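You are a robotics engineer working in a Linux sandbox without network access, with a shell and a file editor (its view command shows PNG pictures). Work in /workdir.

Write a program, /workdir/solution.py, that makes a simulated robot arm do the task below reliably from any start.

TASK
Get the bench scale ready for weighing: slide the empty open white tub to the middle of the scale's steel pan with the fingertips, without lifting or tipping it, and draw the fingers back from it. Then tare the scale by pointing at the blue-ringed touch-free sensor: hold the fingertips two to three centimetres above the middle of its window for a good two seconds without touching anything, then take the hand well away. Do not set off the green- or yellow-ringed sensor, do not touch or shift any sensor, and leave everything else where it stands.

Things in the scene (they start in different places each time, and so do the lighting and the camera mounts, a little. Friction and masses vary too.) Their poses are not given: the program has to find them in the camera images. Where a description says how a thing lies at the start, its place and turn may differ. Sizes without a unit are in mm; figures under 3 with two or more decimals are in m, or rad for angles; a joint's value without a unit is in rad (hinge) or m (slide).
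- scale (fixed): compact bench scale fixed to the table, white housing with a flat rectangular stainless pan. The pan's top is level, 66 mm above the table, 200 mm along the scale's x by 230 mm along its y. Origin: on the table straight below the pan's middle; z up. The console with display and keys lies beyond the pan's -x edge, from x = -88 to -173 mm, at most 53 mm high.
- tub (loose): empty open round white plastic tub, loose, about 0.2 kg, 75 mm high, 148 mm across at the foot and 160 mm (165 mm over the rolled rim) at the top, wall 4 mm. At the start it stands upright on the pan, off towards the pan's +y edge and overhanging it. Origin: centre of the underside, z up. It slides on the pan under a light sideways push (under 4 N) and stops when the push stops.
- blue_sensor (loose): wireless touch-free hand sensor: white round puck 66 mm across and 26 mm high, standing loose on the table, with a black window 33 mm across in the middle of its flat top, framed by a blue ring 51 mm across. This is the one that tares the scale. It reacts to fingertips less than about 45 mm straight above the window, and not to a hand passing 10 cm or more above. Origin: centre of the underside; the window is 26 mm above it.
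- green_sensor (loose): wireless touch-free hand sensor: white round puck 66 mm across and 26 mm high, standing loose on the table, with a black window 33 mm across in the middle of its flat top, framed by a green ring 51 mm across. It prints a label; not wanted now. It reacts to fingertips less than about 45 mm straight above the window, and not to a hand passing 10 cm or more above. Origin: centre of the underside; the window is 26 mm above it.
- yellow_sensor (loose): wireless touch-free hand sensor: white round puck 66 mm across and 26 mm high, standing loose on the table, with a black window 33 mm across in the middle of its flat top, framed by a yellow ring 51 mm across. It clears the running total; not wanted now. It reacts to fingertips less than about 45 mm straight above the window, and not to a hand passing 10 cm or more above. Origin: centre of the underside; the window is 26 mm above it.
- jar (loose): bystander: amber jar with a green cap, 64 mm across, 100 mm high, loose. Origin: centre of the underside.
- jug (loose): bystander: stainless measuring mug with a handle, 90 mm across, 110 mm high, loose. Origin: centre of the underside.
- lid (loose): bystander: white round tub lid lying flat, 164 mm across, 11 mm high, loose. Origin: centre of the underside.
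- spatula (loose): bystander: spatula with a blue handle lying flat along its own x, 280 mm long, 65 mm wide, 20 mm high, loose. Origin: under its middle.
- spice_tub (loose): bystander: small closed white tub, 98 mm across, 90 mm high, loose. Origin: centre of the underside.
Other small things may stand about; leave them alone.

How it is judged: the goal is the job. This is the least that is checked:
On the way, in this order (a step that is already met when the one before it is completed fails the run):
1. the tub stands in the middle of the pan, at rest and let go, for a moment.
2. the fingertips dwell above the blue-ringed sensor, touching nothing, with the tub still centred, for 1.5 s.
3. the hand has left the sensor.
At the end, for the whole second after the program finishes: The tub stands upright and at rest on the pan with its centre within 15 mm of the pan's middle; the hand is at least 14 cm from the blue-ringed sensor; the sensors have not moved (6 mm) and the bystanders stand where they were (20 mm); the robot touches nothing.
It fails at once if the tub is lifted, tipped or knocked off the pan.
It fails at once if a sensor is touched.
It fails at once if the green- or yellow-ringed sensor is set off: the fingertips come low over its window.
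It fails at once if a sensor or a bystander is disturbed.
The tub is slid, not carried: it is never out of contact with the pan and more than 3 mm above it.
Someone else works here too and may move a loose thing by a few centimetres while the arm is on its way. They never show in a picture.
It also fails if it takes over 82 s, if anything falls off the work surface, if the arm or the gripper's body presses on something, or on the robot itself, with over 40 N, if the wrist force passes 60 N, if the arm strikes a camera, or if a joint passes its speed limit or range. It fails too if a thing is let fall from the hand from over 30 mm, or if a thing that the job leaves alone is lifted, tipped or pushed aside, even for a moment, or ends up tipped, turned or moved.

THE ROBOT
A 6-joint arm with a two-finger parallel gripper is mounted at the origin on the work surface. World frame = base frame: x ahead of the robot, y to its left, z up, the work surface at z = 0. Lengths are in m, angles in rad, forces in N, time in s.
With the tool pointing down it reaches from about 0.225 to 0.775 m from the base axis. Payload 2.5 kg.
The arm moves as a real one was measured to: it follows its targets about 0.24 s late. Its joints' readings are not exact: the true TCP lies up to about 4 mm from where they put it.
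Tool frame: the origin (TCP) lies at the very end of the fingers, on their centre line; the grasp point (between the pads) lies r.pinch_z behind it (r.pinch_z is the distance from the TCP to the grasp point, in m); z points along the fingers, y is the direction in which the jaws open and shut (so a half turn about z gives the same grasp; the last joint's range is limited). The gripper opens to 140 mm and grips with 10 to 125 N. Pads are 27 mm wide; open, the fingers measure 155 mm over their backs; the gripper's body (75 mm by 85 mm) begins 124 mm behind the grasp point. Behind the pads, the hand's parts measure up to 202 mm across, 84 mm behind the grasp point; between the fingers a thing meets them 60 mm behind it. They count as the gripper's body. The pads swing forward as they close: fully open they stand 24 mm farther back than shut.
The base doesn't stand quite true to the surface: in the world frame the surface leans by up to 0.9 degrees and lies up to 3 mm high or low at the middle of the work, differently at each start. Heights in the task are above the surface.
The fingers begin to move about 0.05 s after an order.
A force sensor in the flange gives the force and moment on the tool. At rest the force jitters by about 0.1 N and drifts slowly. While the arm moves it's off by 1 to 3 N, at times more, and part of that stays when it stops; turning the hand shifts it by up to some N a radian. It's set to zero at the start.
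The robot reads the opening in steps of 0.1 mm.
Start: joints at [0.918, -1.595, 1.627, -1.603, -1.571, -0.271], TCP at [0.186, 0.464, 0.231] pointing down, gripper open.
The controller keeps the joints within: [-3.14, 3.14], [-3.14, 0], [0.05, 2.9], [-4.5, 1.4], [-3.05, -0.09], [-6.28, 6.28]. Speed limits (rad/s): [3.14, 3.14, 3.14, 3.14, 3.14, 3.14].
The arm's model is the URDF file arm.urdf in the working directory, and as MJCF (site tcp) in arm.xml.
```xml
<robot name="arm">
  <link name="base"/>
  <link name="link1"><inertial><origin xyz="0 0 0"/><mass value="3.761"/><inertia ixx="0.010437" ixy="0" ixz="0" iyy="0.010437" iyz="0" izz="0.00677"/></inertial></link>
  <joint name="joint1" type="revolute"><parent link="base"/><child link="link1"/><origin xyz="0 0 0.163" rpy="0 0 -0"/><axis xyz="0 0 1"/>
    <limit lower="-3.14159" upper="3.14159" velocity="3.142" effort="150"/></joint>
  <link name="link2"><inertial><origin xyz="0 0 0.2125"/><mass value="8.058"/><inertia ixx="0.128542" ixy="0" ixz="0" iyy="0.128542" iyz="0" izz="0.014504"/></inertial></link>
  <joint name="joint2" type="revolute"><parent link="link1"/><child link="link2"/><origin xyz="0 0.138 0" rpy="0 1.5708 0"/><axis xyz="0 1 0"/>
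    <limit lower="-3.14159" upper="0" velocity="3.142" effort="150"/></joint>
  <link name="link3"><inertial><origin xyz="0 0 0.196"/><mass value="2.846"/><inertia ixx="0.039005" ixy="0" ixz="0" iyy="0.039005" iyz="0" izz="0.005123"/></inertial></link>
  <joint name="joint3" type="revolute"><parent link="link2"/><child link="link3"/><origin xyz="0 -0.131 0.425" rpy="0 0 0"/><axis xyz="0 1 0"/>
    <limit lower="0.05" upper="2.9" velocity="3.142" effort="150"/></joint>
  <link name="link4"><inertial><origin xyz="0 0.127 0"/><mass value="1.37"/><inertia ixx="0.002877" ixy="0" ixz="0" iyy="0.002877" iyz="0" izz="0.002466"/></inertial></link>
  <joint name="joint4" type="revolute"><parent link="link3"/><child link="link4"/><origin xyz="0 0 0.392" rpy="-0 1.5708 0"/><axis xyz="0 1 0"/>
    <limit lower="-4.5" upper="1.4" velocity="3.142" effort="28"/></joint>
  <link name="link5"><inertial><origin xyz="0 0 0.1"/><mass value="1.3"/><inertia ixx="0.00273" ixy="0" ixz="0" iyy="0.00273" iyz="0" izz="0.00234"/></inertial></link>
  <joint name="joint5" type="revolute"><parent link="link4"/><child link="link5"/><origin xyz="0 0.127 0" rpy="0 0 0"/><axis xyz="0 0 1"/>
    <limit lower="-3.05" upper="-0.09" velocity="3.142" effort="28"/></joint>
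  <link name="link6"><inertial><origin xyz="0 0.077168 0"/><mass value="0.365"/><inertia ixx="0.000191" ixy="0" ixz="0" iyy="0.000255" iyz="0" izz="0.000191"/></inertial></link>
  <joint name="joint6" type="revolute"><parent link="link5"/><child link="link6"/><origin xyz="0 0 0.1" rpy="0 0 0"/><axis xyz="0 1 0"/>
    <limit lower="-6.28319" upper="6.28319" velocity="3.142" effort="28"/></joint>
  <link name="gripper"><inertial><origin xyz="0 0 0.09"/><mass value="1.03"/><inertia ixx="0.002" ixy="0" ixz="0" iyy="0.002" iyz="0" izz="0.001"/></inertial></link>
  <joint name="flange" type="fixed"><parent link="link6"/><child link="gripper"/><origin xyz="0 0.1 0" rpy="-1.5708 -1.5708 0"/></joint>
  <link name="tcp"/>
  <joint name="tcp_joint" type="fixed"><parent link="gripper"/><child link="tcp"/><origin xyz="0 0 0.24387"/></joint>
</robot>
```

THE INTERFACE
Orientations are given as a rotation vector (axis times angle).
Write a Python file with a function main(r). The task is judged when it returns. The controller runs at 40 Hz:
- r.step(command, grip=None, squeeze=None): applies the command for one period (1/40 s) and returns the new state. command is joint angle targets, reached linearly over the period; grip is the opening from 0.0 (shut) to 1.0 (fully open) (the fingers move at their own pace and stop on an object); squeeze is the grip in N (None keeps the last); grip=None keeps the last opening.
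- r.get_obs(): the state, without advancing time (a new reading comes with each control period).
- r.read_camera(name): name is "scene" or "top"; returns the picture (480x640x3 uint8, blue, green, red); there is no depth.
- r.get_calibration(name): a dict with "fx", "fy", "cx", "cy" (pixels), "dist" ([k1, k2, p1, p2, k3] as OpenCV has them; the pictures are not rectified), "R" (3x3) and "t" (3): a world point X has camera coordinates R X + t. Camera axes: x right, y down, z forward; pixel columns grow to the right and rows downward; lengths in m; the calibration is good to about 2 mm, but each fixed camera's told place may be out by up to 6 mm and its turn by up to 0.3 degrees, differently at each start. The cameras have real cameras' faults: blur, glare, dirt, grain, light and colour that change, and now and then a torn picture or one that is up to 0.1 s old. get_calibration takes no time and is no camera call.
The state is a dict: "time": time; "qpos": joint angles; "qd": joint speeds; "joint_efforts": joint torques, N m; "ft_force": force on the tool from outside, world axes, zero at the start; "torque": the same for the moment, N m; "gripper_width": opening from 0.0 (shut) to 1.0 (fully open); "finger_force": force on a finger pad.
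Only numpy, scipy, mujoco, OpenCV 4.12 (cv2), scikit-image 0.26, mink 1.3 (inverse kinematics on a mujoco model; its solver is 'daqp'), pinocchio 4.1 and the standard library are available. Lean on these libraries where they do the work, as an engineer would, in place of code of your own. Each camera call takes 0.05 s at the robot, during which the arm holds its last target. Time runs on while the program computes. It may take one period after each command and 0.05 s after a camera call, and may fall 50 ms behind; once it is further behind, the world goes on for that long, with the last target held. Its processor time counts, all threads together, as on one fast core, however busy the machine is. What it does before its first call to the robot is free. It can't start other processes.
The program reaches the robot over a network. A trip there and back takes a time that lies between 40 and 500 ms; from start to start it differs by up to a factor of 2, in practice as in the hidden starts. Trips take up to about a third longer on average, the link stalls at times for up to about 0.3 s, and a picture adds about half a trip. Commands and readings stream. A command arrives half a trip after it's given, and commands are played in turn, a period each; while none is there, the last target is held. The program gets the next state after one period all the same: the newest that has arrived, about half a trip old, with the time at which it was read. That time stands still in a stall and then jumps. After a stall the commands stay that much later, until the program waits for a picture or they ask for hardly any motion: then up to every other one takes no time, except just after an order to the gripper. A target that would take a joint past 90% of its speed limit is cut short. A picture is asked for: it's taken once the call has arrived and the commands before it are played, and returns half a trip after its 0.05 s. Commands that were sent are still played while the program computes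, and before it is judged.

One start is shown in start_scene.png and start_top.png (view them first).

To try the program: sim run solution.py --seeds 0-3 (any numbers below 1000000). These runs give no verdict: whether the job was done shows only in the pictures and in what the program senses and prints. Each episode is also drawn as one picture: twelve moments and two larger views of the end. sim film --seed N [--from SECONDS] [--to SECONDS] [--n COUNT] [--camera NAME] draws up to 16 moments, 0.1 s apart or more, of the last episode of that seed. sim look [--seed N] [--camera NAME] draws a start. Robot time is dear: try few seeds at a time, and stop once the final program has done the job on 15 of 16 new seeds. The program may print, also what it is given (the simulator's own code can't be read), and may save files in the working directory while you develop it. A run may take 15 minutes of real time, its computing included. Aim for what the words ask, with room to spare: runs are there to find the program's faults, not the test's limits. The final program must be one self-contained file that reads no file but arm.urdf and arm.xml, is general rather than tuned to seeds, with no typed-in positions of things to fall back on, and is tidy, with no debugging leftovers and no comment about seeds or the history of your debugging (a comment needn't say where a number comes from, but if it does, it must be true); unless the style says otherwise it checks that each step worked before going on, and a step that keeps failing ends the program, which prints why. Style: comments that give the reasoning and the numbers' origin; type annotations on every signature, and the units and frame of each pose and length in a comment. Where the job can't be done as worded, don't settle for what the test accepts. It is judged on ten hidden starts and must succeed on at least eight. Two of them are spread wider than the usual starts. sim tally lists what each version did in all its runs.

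View /workdir/start_scene.png

View /workdir/start_top.png

```bash
cd /workdir; ls -la; cat arm.xml; sim --help; sim run --help; nproc
```

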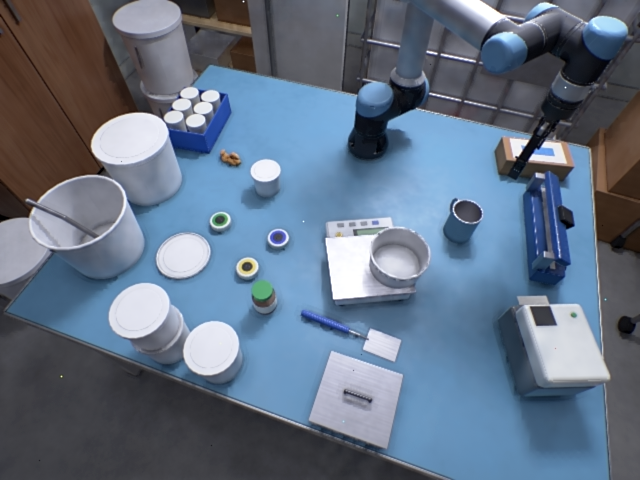

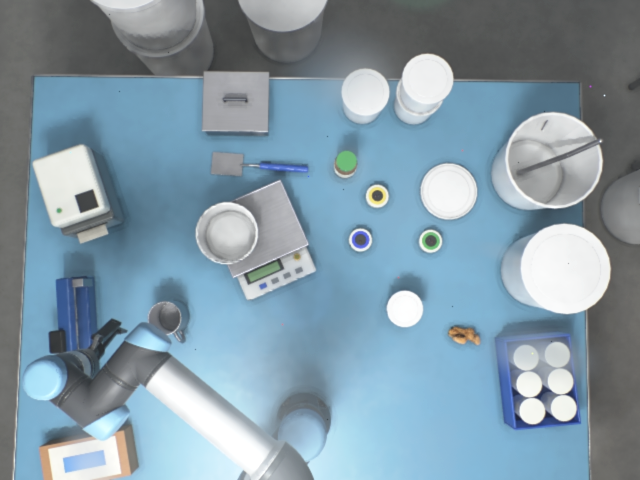

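```text
total 680
drwxr-xr-x  3 agent agent   4096 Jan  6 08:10 .
drwxr-xr-x 23 root  root    4096 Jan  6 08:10 ..
-rw-r--r--  1 agent agent   2854 Jan  1  1970 arm.urdf
-rw-r--r--  1 agent agent   1910 Jan  1  1970 arm.xml
drwxr-xr-x  2 agent agent   4096 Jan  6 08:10 pics
-rw-r--r--  1 agent agent 355988 Jan  1  1970 start_scene.png
-rw-r--r--  1 agent agent 316624 Jan  1  1970 start_top.png
<mujoco model="arm">
  <compiler angle="radian" eulerseq="XYZ"/>
  <worldbody>
    <body name="link1" pos="0 0 0.163" euler="0 0 -0">
      <joint name="joint1" axis="0 0 1" range="-3.14159 3.14159" armature="2.92"/>
      <inertial pos="0 0 0" mass="3.761" fullinertia="0.010437 0.010437 0.00677 0 0 0"/>
      <body name="link2" pos="0 0.138 0" euler="0 1.5708 0">
        <joint name="joint2" axis="0 1 0" range="-3.14159 0" armature="2.93"/>
        <inertial pos="0 0 0.2125" mass="8.058" fullinertia="0.128542 0.128542 0.014504 0 0 0"/>
        <body name="link3" pos="0 -0.131 0.425" euler="0 0 0">
          <joint name="joint3" axis="0 1 0" range="0.05 2.9" armature="2.59"/>
          <inertial pos="0 0 0.196" mass="2.846" fullinertia="0.039005 0.039005 0.005123 0 0 0"/>
          <body name="link4" pos="0 0 0.392" euler="-0 1.5708 0">
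            <joint name="joint4" axis="0 1 0" range="-4.5 1.4" armature="0.304"/>
            <inertial pos="0 0.127 0" mass="1.37" fullinertia="0.002877 0.002877 0.002466 0 0 0"/>
            <body name="link5" pos="0 0.127 0" euler="0 0 0">
              <joint name="joint5" axis="0 0 1" range="-3.05 -0.09" armature="0.299"/>
              <inertial pos="0 0 0.1" mass="1.3" fullinertia="0.00273 0.00273 0.00234 0 0 0"/>
              <body name="link6" pos="0 0 0.1" euler="0 0 0">
                <joint name="joint6" axis="0 1 0" range="-6.28319 6.28319" armature="0.292"/>
                <inertial pos="0 0.077168 0" mass="0.365" fullinertia="0.000191 0.000255 0.000191 0 0 0"/>
                <body name="gripper" pos="0 0.1 0" euler="-1.5708 -1.5708 0">
                  <inertial pos="0 0 0.090" mass="1.03" diaginertia="0.002 0.002 0.001"/>
                  <site name="tcp" pos="0 0 0.24387"/>
                </body>
              </body>
            </body>
          </body>
        </body>
      </body>
    </body>
  </worldbody>
</mujoco>usage: sim [-h] {run,look,film,tally} ...

positional arguments:
  {run,look,film,tally}

options:
  -h, --help            show this help message and exit
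usage: sim run [-h] [--seeds SEEDS] [--film] program

positional arguments:
  program

options:
  -h, --help     show this help message and exit
  --seeds SEEDS
  --film
4
```

```bash
cd /workdir; sim look --help; sim film --help; for s in 1 2 3; do sim look --seed $s; done; ls -la pics; sim tally
```

```text
usage: sim look [-h] [--seed SEED] [--camera CAMERA]

options:
  -h, --help       show this help message and exit
  --seed SEED
  --camera CAMERA
usage: sim film [-h] [--seed SEED] [--from START] [--to STOP] [--n N]
                [--camera CAMERA]

options:
  -h, --help       show this help message and exit
  --seed SEED
  --from START
  --to STOP
  --n N
  --camera CAMERA
picture: /workdir/pics/look_1.png
picture: /workdir/pics/look_2.png
picture: /workdir/pics/look_3.png
total 1048
drwxr-xr-x 2 agent agent   4096 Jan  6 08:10 .
drwxr-xr-x 3 agent agent   4096 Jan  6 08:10 ..
-rw-r--r-- 1 agent agent 354554 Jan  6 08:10 look_1.png
-rw-r--r-- 1 agent agent 356320 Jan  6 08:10 look_2.png
-rw-r--r-- 1 agent agent 351388 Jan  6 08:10 look_3.png
no runs yet
```

```bash
cd /workdir; mkdir -p dev; cat > dev/cap.py <<'E'
import numpy as np, cv2, pickle, time, os
def main(r):
    o=r.get_obs()
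    d={'obs':o,'pinch':r.pinch_z}
    for c in ('top','scene'):
        d[c+'_cal']=r.get_calibration(c)
        d[c]=[]
    ts=[]
    for i in range(4):
        for c in ('top','scene'):
            d[c].append(r.read_camera(c)); ts.append(r.get_obs()['time'])
    print(ts, r.pinch_z)
    n=len([f for f in os.listdir('/workdir/dev') if f.startswith('cap_')])
    pickle.dump(d,open('/workdir/dev/cap_%s.pkl'%(int(abs(d['top_cal']['t'][0])*1e7)),'wb'))
    print(d['top_cal'],d['scene_cal'],o, dir(r))
E
sim run dev/cap.py --seeds 0-1; ls dev pics
for s in 1 2 3 4 5 6 7 8 9 10 11 12; do sim look --seed $s --camera top; done; ls pics
```

```text
seed 0: ran (3.32 s)
  peaks (forces smoothed over 0.04 s; joint_speed as a share of its limit): {'wrist_N': 0.03, 'joint_speed': 0.0}
  printed:
    [0.1833, 0.4417, 0.6917, 0.9417, 1.1917, 1.45, 1.7, 1.95] 0.0188
    {'fx': 610.48, 'fy': 610.1999999999999, 'cx': 319.0733333333333, 'cy': 238.20666666666668, 'dist': array([0., 0., 0., 0., 0.]), 'R': array([[-0.00734632, -0.99994496, -0.00749115],
           [-0.99503494,  0.00805341, -0.0991999 ],
           [ 0.09925477,  0.00672521, -0.99503933]]), 't': array([-0.04582017,  0.51654416,  1.68649325])} {'fx': 392.58, 'fy': 392.03, 'cx': 317.79, 'cy': 239.69, 'dist': array([-0.05533,  0.06123, -0.00026,  0.00124, -0.02078]), 'R': array([[-0.34604743,  0.93810066,  0.01477581],
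           [ 0.79298133,  0.30086008, -0.52977714],
           [-0.50142974, -0.17161107, -0.84800817]]), 't': array([ 0.20292132, -0.34909364,  1.48574881])} {'time': 0.0, 'qpos': array([ 0.9177  , -1.5945  ,  1.6272  , -1.6035  , -1.5708  , -0.271308]), 'qd': array([ 3.62001651e-04, -3.79053397e-05, -6.31411251e-04, -7.53462786e-04,
           -1.05551829e-03,  3.38736304e-05]), 'joint_efforts': array([-1.04660796e-02, -2.29114762e+01, -2.36902636e+01, -2.64220399e+00,
           -1.15310152e-02,  6.29924205e-03]), 'ft_force': array([0., 0., 0.]), 'torque': array([-4.97363228e-05, -6.99805952e-04,  4.23319898e-04]), 'finger_force': 0.0, 'gripper_width': 0.9998357142857142} ['MotionError', '__class__', '__delattr__', '__dict__', '__dir__', '__doc__', '__eq__', '__format__', '__ge__', '__getattribute__', '__getstate__', '__gt__', '__hash__', '__init__', '__init_subclass__', '__le__', '__lt__', '__module__', '__ne__', '__new__', '__reduce__', '__reduce_ex__', '__repr__', '__setattr__', '__sizeof__', '__str__', '__subclasshook__', '__weakref__', 'get_calibration', 'get_obs', 'pinch_z', 'read_camera', 'step']
seed 1: ran (2.67 s)
  peaks (forces smoothed over 0.04 s; joint_speed as a share of its limit): {'wrist_N': 0.02, 'joint_speed': 0.0}
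  printed:
    [0.125, 0.3, 0.4667, 0.6417, 0.8167, 0.9833, 1.1583, 1.325] 0.0188
    {'fx': 610.48, 'fy': 610.1999999999999, 'cx': 319.0733333333333, 'cy': 238.20666666666668, 'dist': array([0., 0., 0., 0., 0.]), 'R': array([[-0.02013897, -0.99979224, -0.00314675],
           [-0.9954287 ,  0.02034477, -0.09331552],
           [ 0.09336015,  0.00125309, -0.99563161]]), 't': array([-0.02231221,  0.51237741,  1.70914007])} {'fx': 392.58, 'fy': 392.03, 'cx': 317.79, 'cy': 239.69, 'dist': array([-0.05533,  0.06123, -0.00026,  0.00124, -0.02078]), 'R': array([[-0.30117131,  0.95352762,  0.00899603],
           [ 0.79596548,  0.25657807, -0.54827607],
           [-0.52510456, -0.15796449, -0.83624902]]), 't': array([ 0.17362519, -0.36177919,  1.46071707])} {'time': 0.0, 'qpos': array([ 0.9177  , -1.5945  ,  1.6272  , -1.6035  , -1.5708  , -0.271296]), 'qd': array([-0.00039708,  0.00019555, -0.00163235,  0.00051849,  0.00060682,
            0.00111693]), 'joint_efforts': array([-3.39081826e-01, -2.22984669e+01, -2.37196067e+01, -2.66792089e+00,
           -1.78861366e-03,  1.47271404e-02]), 'ft_force': array([0., 0., 0.]), 'torque': array([0.00811115, 0.00540712, 0.00305637]), 'finger_force': 0.0, 'gripper_width': 0.9998357142857142} ['MotionError', '__class__', '__delattr__', '__dict__', '__dir__', '__doc__', '__eq__', '__format__', '__ge__', '__getattribute__', '__getstate__', '__gt__', '__hash__', '__init__', '__init_subclass__', '__le__', '__lt__', '__module__', '__ne__', '__new__', '__reduce__', '__reduce_ex__', '__repr__', '__setattr__', '__sizeof__', '__str__', '__subclasshook__', '__weakref__', 'get_calibration', 'get_obs', 'pinch_z', 'read_camera', 'step']
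2 run
dev:
cap.py
cap_223122.pkl
cap_458201.pkl

pics:
look_1.png
look_2.png
look_3.png
picture: /workdir/pics/look_4.png
picture: /workdir/pics/look_5.png
picture: /workdir/pics/look_6.png
picture: /workdir/pics/look_7.png
picture: /workdir/pics/look_8.png
picture: /workdir/pics/look_9.png
picture: /workdir/pics/look_10.png
picture: /workdir/pics/look_11.png
picture: /workdir/pics/look_12.png
picture: /workdir/pics/look_13.png
picture: /workdir/pics/look_14.png
picture: /workdir/pics/look_15.png
look_1.png
look_10.png
look_11.png
look_12.png
look_13.png
look_14.png
look_15.png
look_2.png
look_3.png
look_4.png
look_5.png
look_6.png
look_7.png
look_8.png
look_9.png
```

```bash
cd /workdir; python -c "
import cv2,numpy as np
ims=[cv2.imread(f'pics/look_{i}.png') for i in range(4,16)]
print(ims[0].shape)
cv2.imwrite('dev/m.png',np.vstack([np.hstack(ims[i:i+3]) for i in (0,3)]))
cv2.imwrite('dev/m2.png',np.vstack([np.hstack(ims[i:i+3]) for i in (6,9)]))
ims=[cv2.imread(f'pics/look_{i}.png') for i in range(1,4)]
cv2.imwrite('dev/m3.png',np.hstack(ims))
"
```

View /workdir/dev/m.png

View /workdir/dev/m2.png

View /workdir/dev/m3.png

```text
(480, 640, 3)
```

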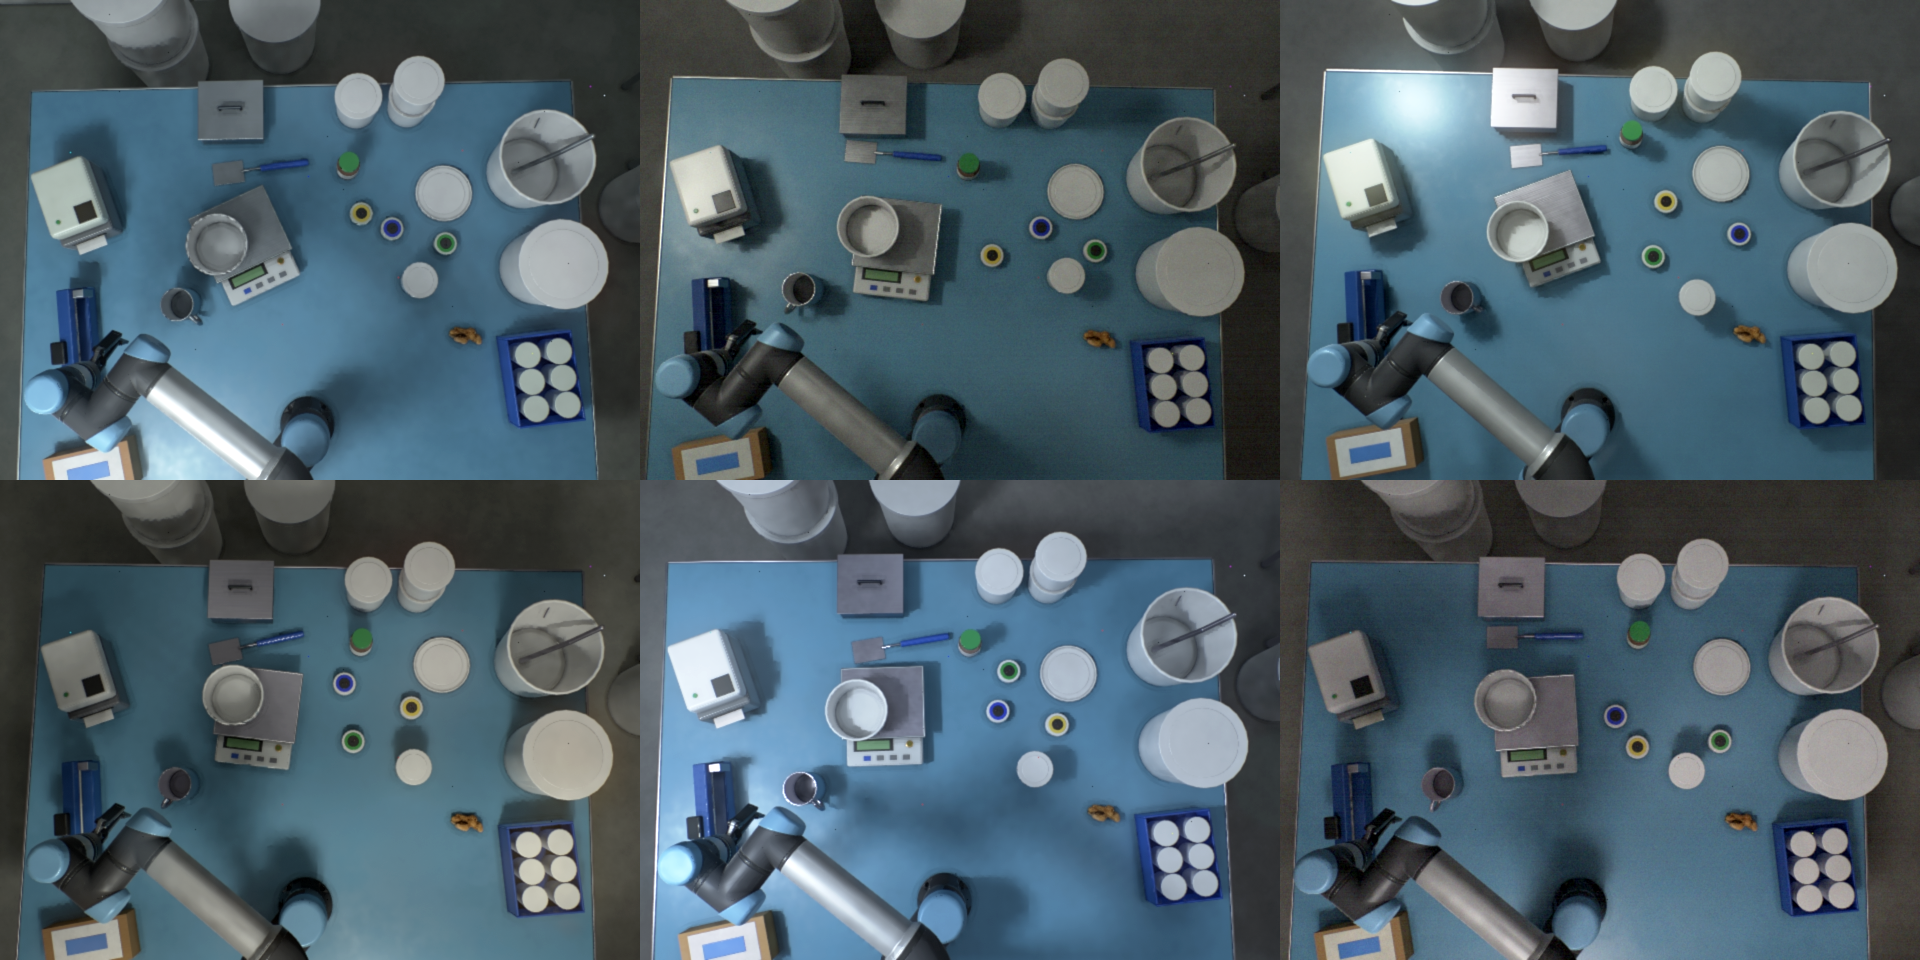

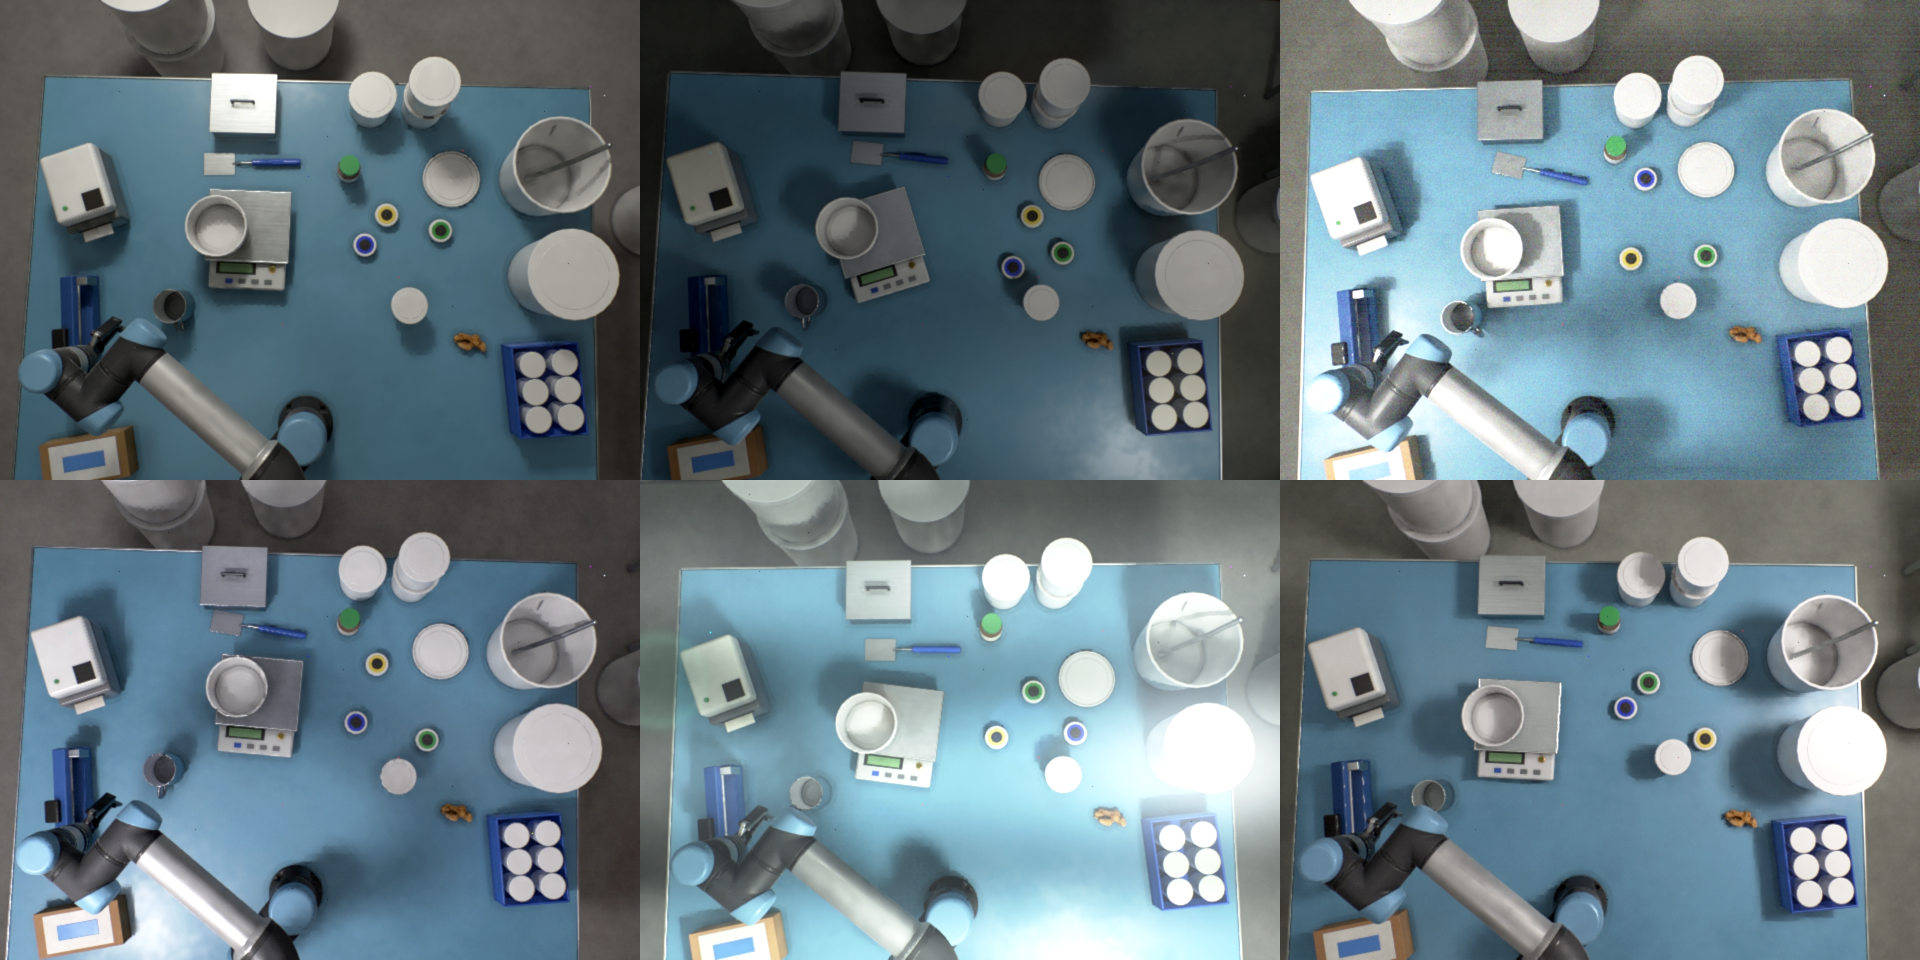

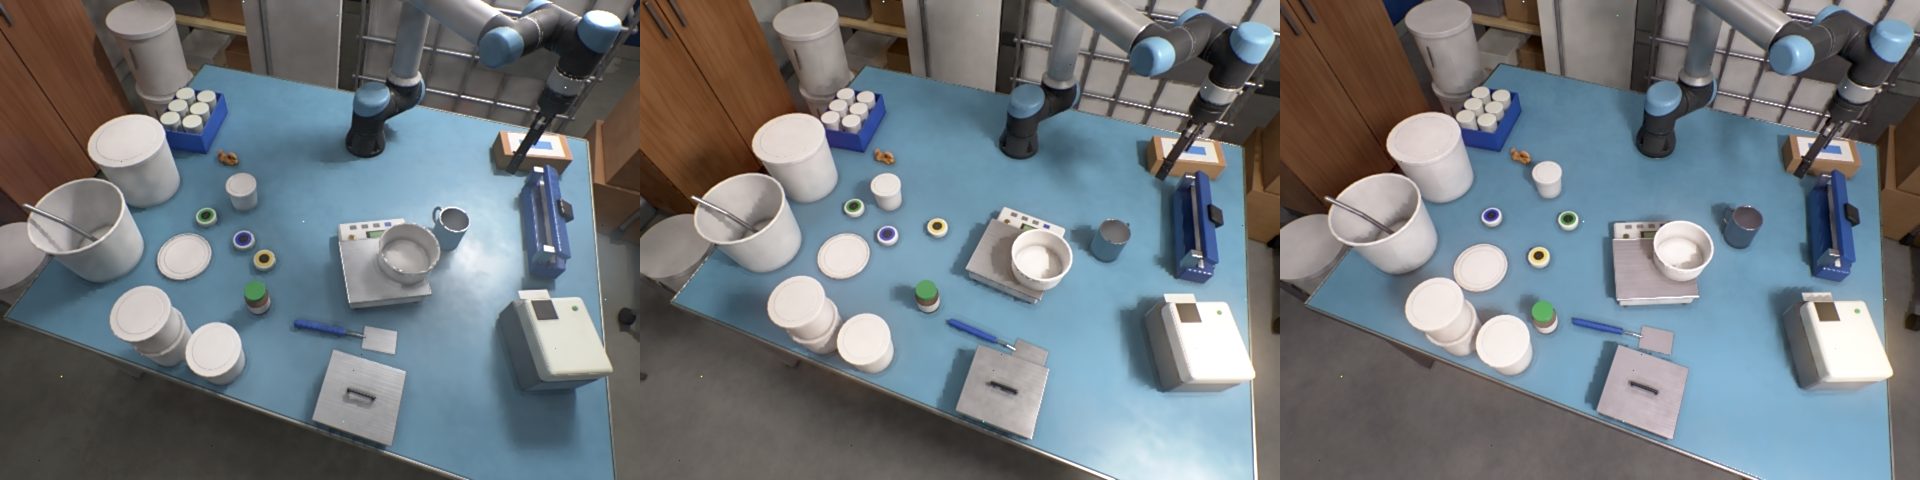

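```bash
cd /workdir; rm dev/cap_*.pkl; cat > dev/cap.py <<'E'
import numpy as np, cv2, pickle, time, os
def main(r):
    d={}
    for c in ('top','scene'):
        d[c+'_cal']=r.get_calibration(c)
        d[c]=[]
    for i in range(3):
        for c in ('top','scene'):
            d[c].append(r.read_camera(c))
    k=int(abs(d['top_cal']['t'][0])*1e7)
    pickle.dump(d,open('/workdir/dev/cap_%s.pkl'%k,'wb'))
    print('KEY',k)
E
sim run dev/cap.py --seeds 0-23 > dev/cap.log; python - <<'E'
import re,os
t=open('dev/cap.log').read()
for s,k in re.findall(r'seed (\d+):.*?KEY (\d+)',t,re.S): os.rename(f'dev/cap_{k}.pkl',f'dev/s{s}.pkl')
print(re.findall(r'ran \((.*?)\)',t))
E
ls dev
cat > dev/zoom.py <<'E'
import pickle,cv2,numpy as np,sys
T=[];
for s in map(int,sys.argv[1:]):
    d=pickle.load(open(f'dev/s{s}.pkl','rb'))
    a=np.median(d['top'],0).astype(np.uint8)[150:330,150:480]
    b=np.median(d['scene'],0).astype(np.uint8)[160:340,170:500]
    T.append(cv2.resize(np.hstack([a,b]),None,fx=3,fy=3,interpolation=cv2.INTER_CUBIC))
cv2.imwrite('dev/z.png',np.vstack(T))
E
python dev/zoom.py 0 4 13
```

View /workdir/dev/z.png

```text
['2.82 s', '2.33 s', '2.88 s', '2.59 s', '2.47 s', '2.31 s', '2.63 s', '2.38 s', '2.33 s', '2.96 s', '2.92 s', '2.4 s', '2.56 s', '2.82 s', '2.67 s', '2.33 s', '2.65 s', '2.54 s', '2.76 s', '2.46 s', '2.39 s', '2.8 s', '2.53 s', '2.63 s']
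cap.log
cap.py
m.png
m2.png
m3.png
s0.pkl
s1.pkl
s10.pkl
s11.pkl
s12.pkl
s13.pkl
s14.pkl
s15.pkl
s16.pkl
s17.pkl
s18.pkl
s19.pkl
s2.pkl
s20.pkl
s21.pkl
s22.pkl
s23.pkl
s3.pkl
s4.pkl
s5.pkl
s6.pkl
s7.pkl
s8.pkl
s9.pkl
```

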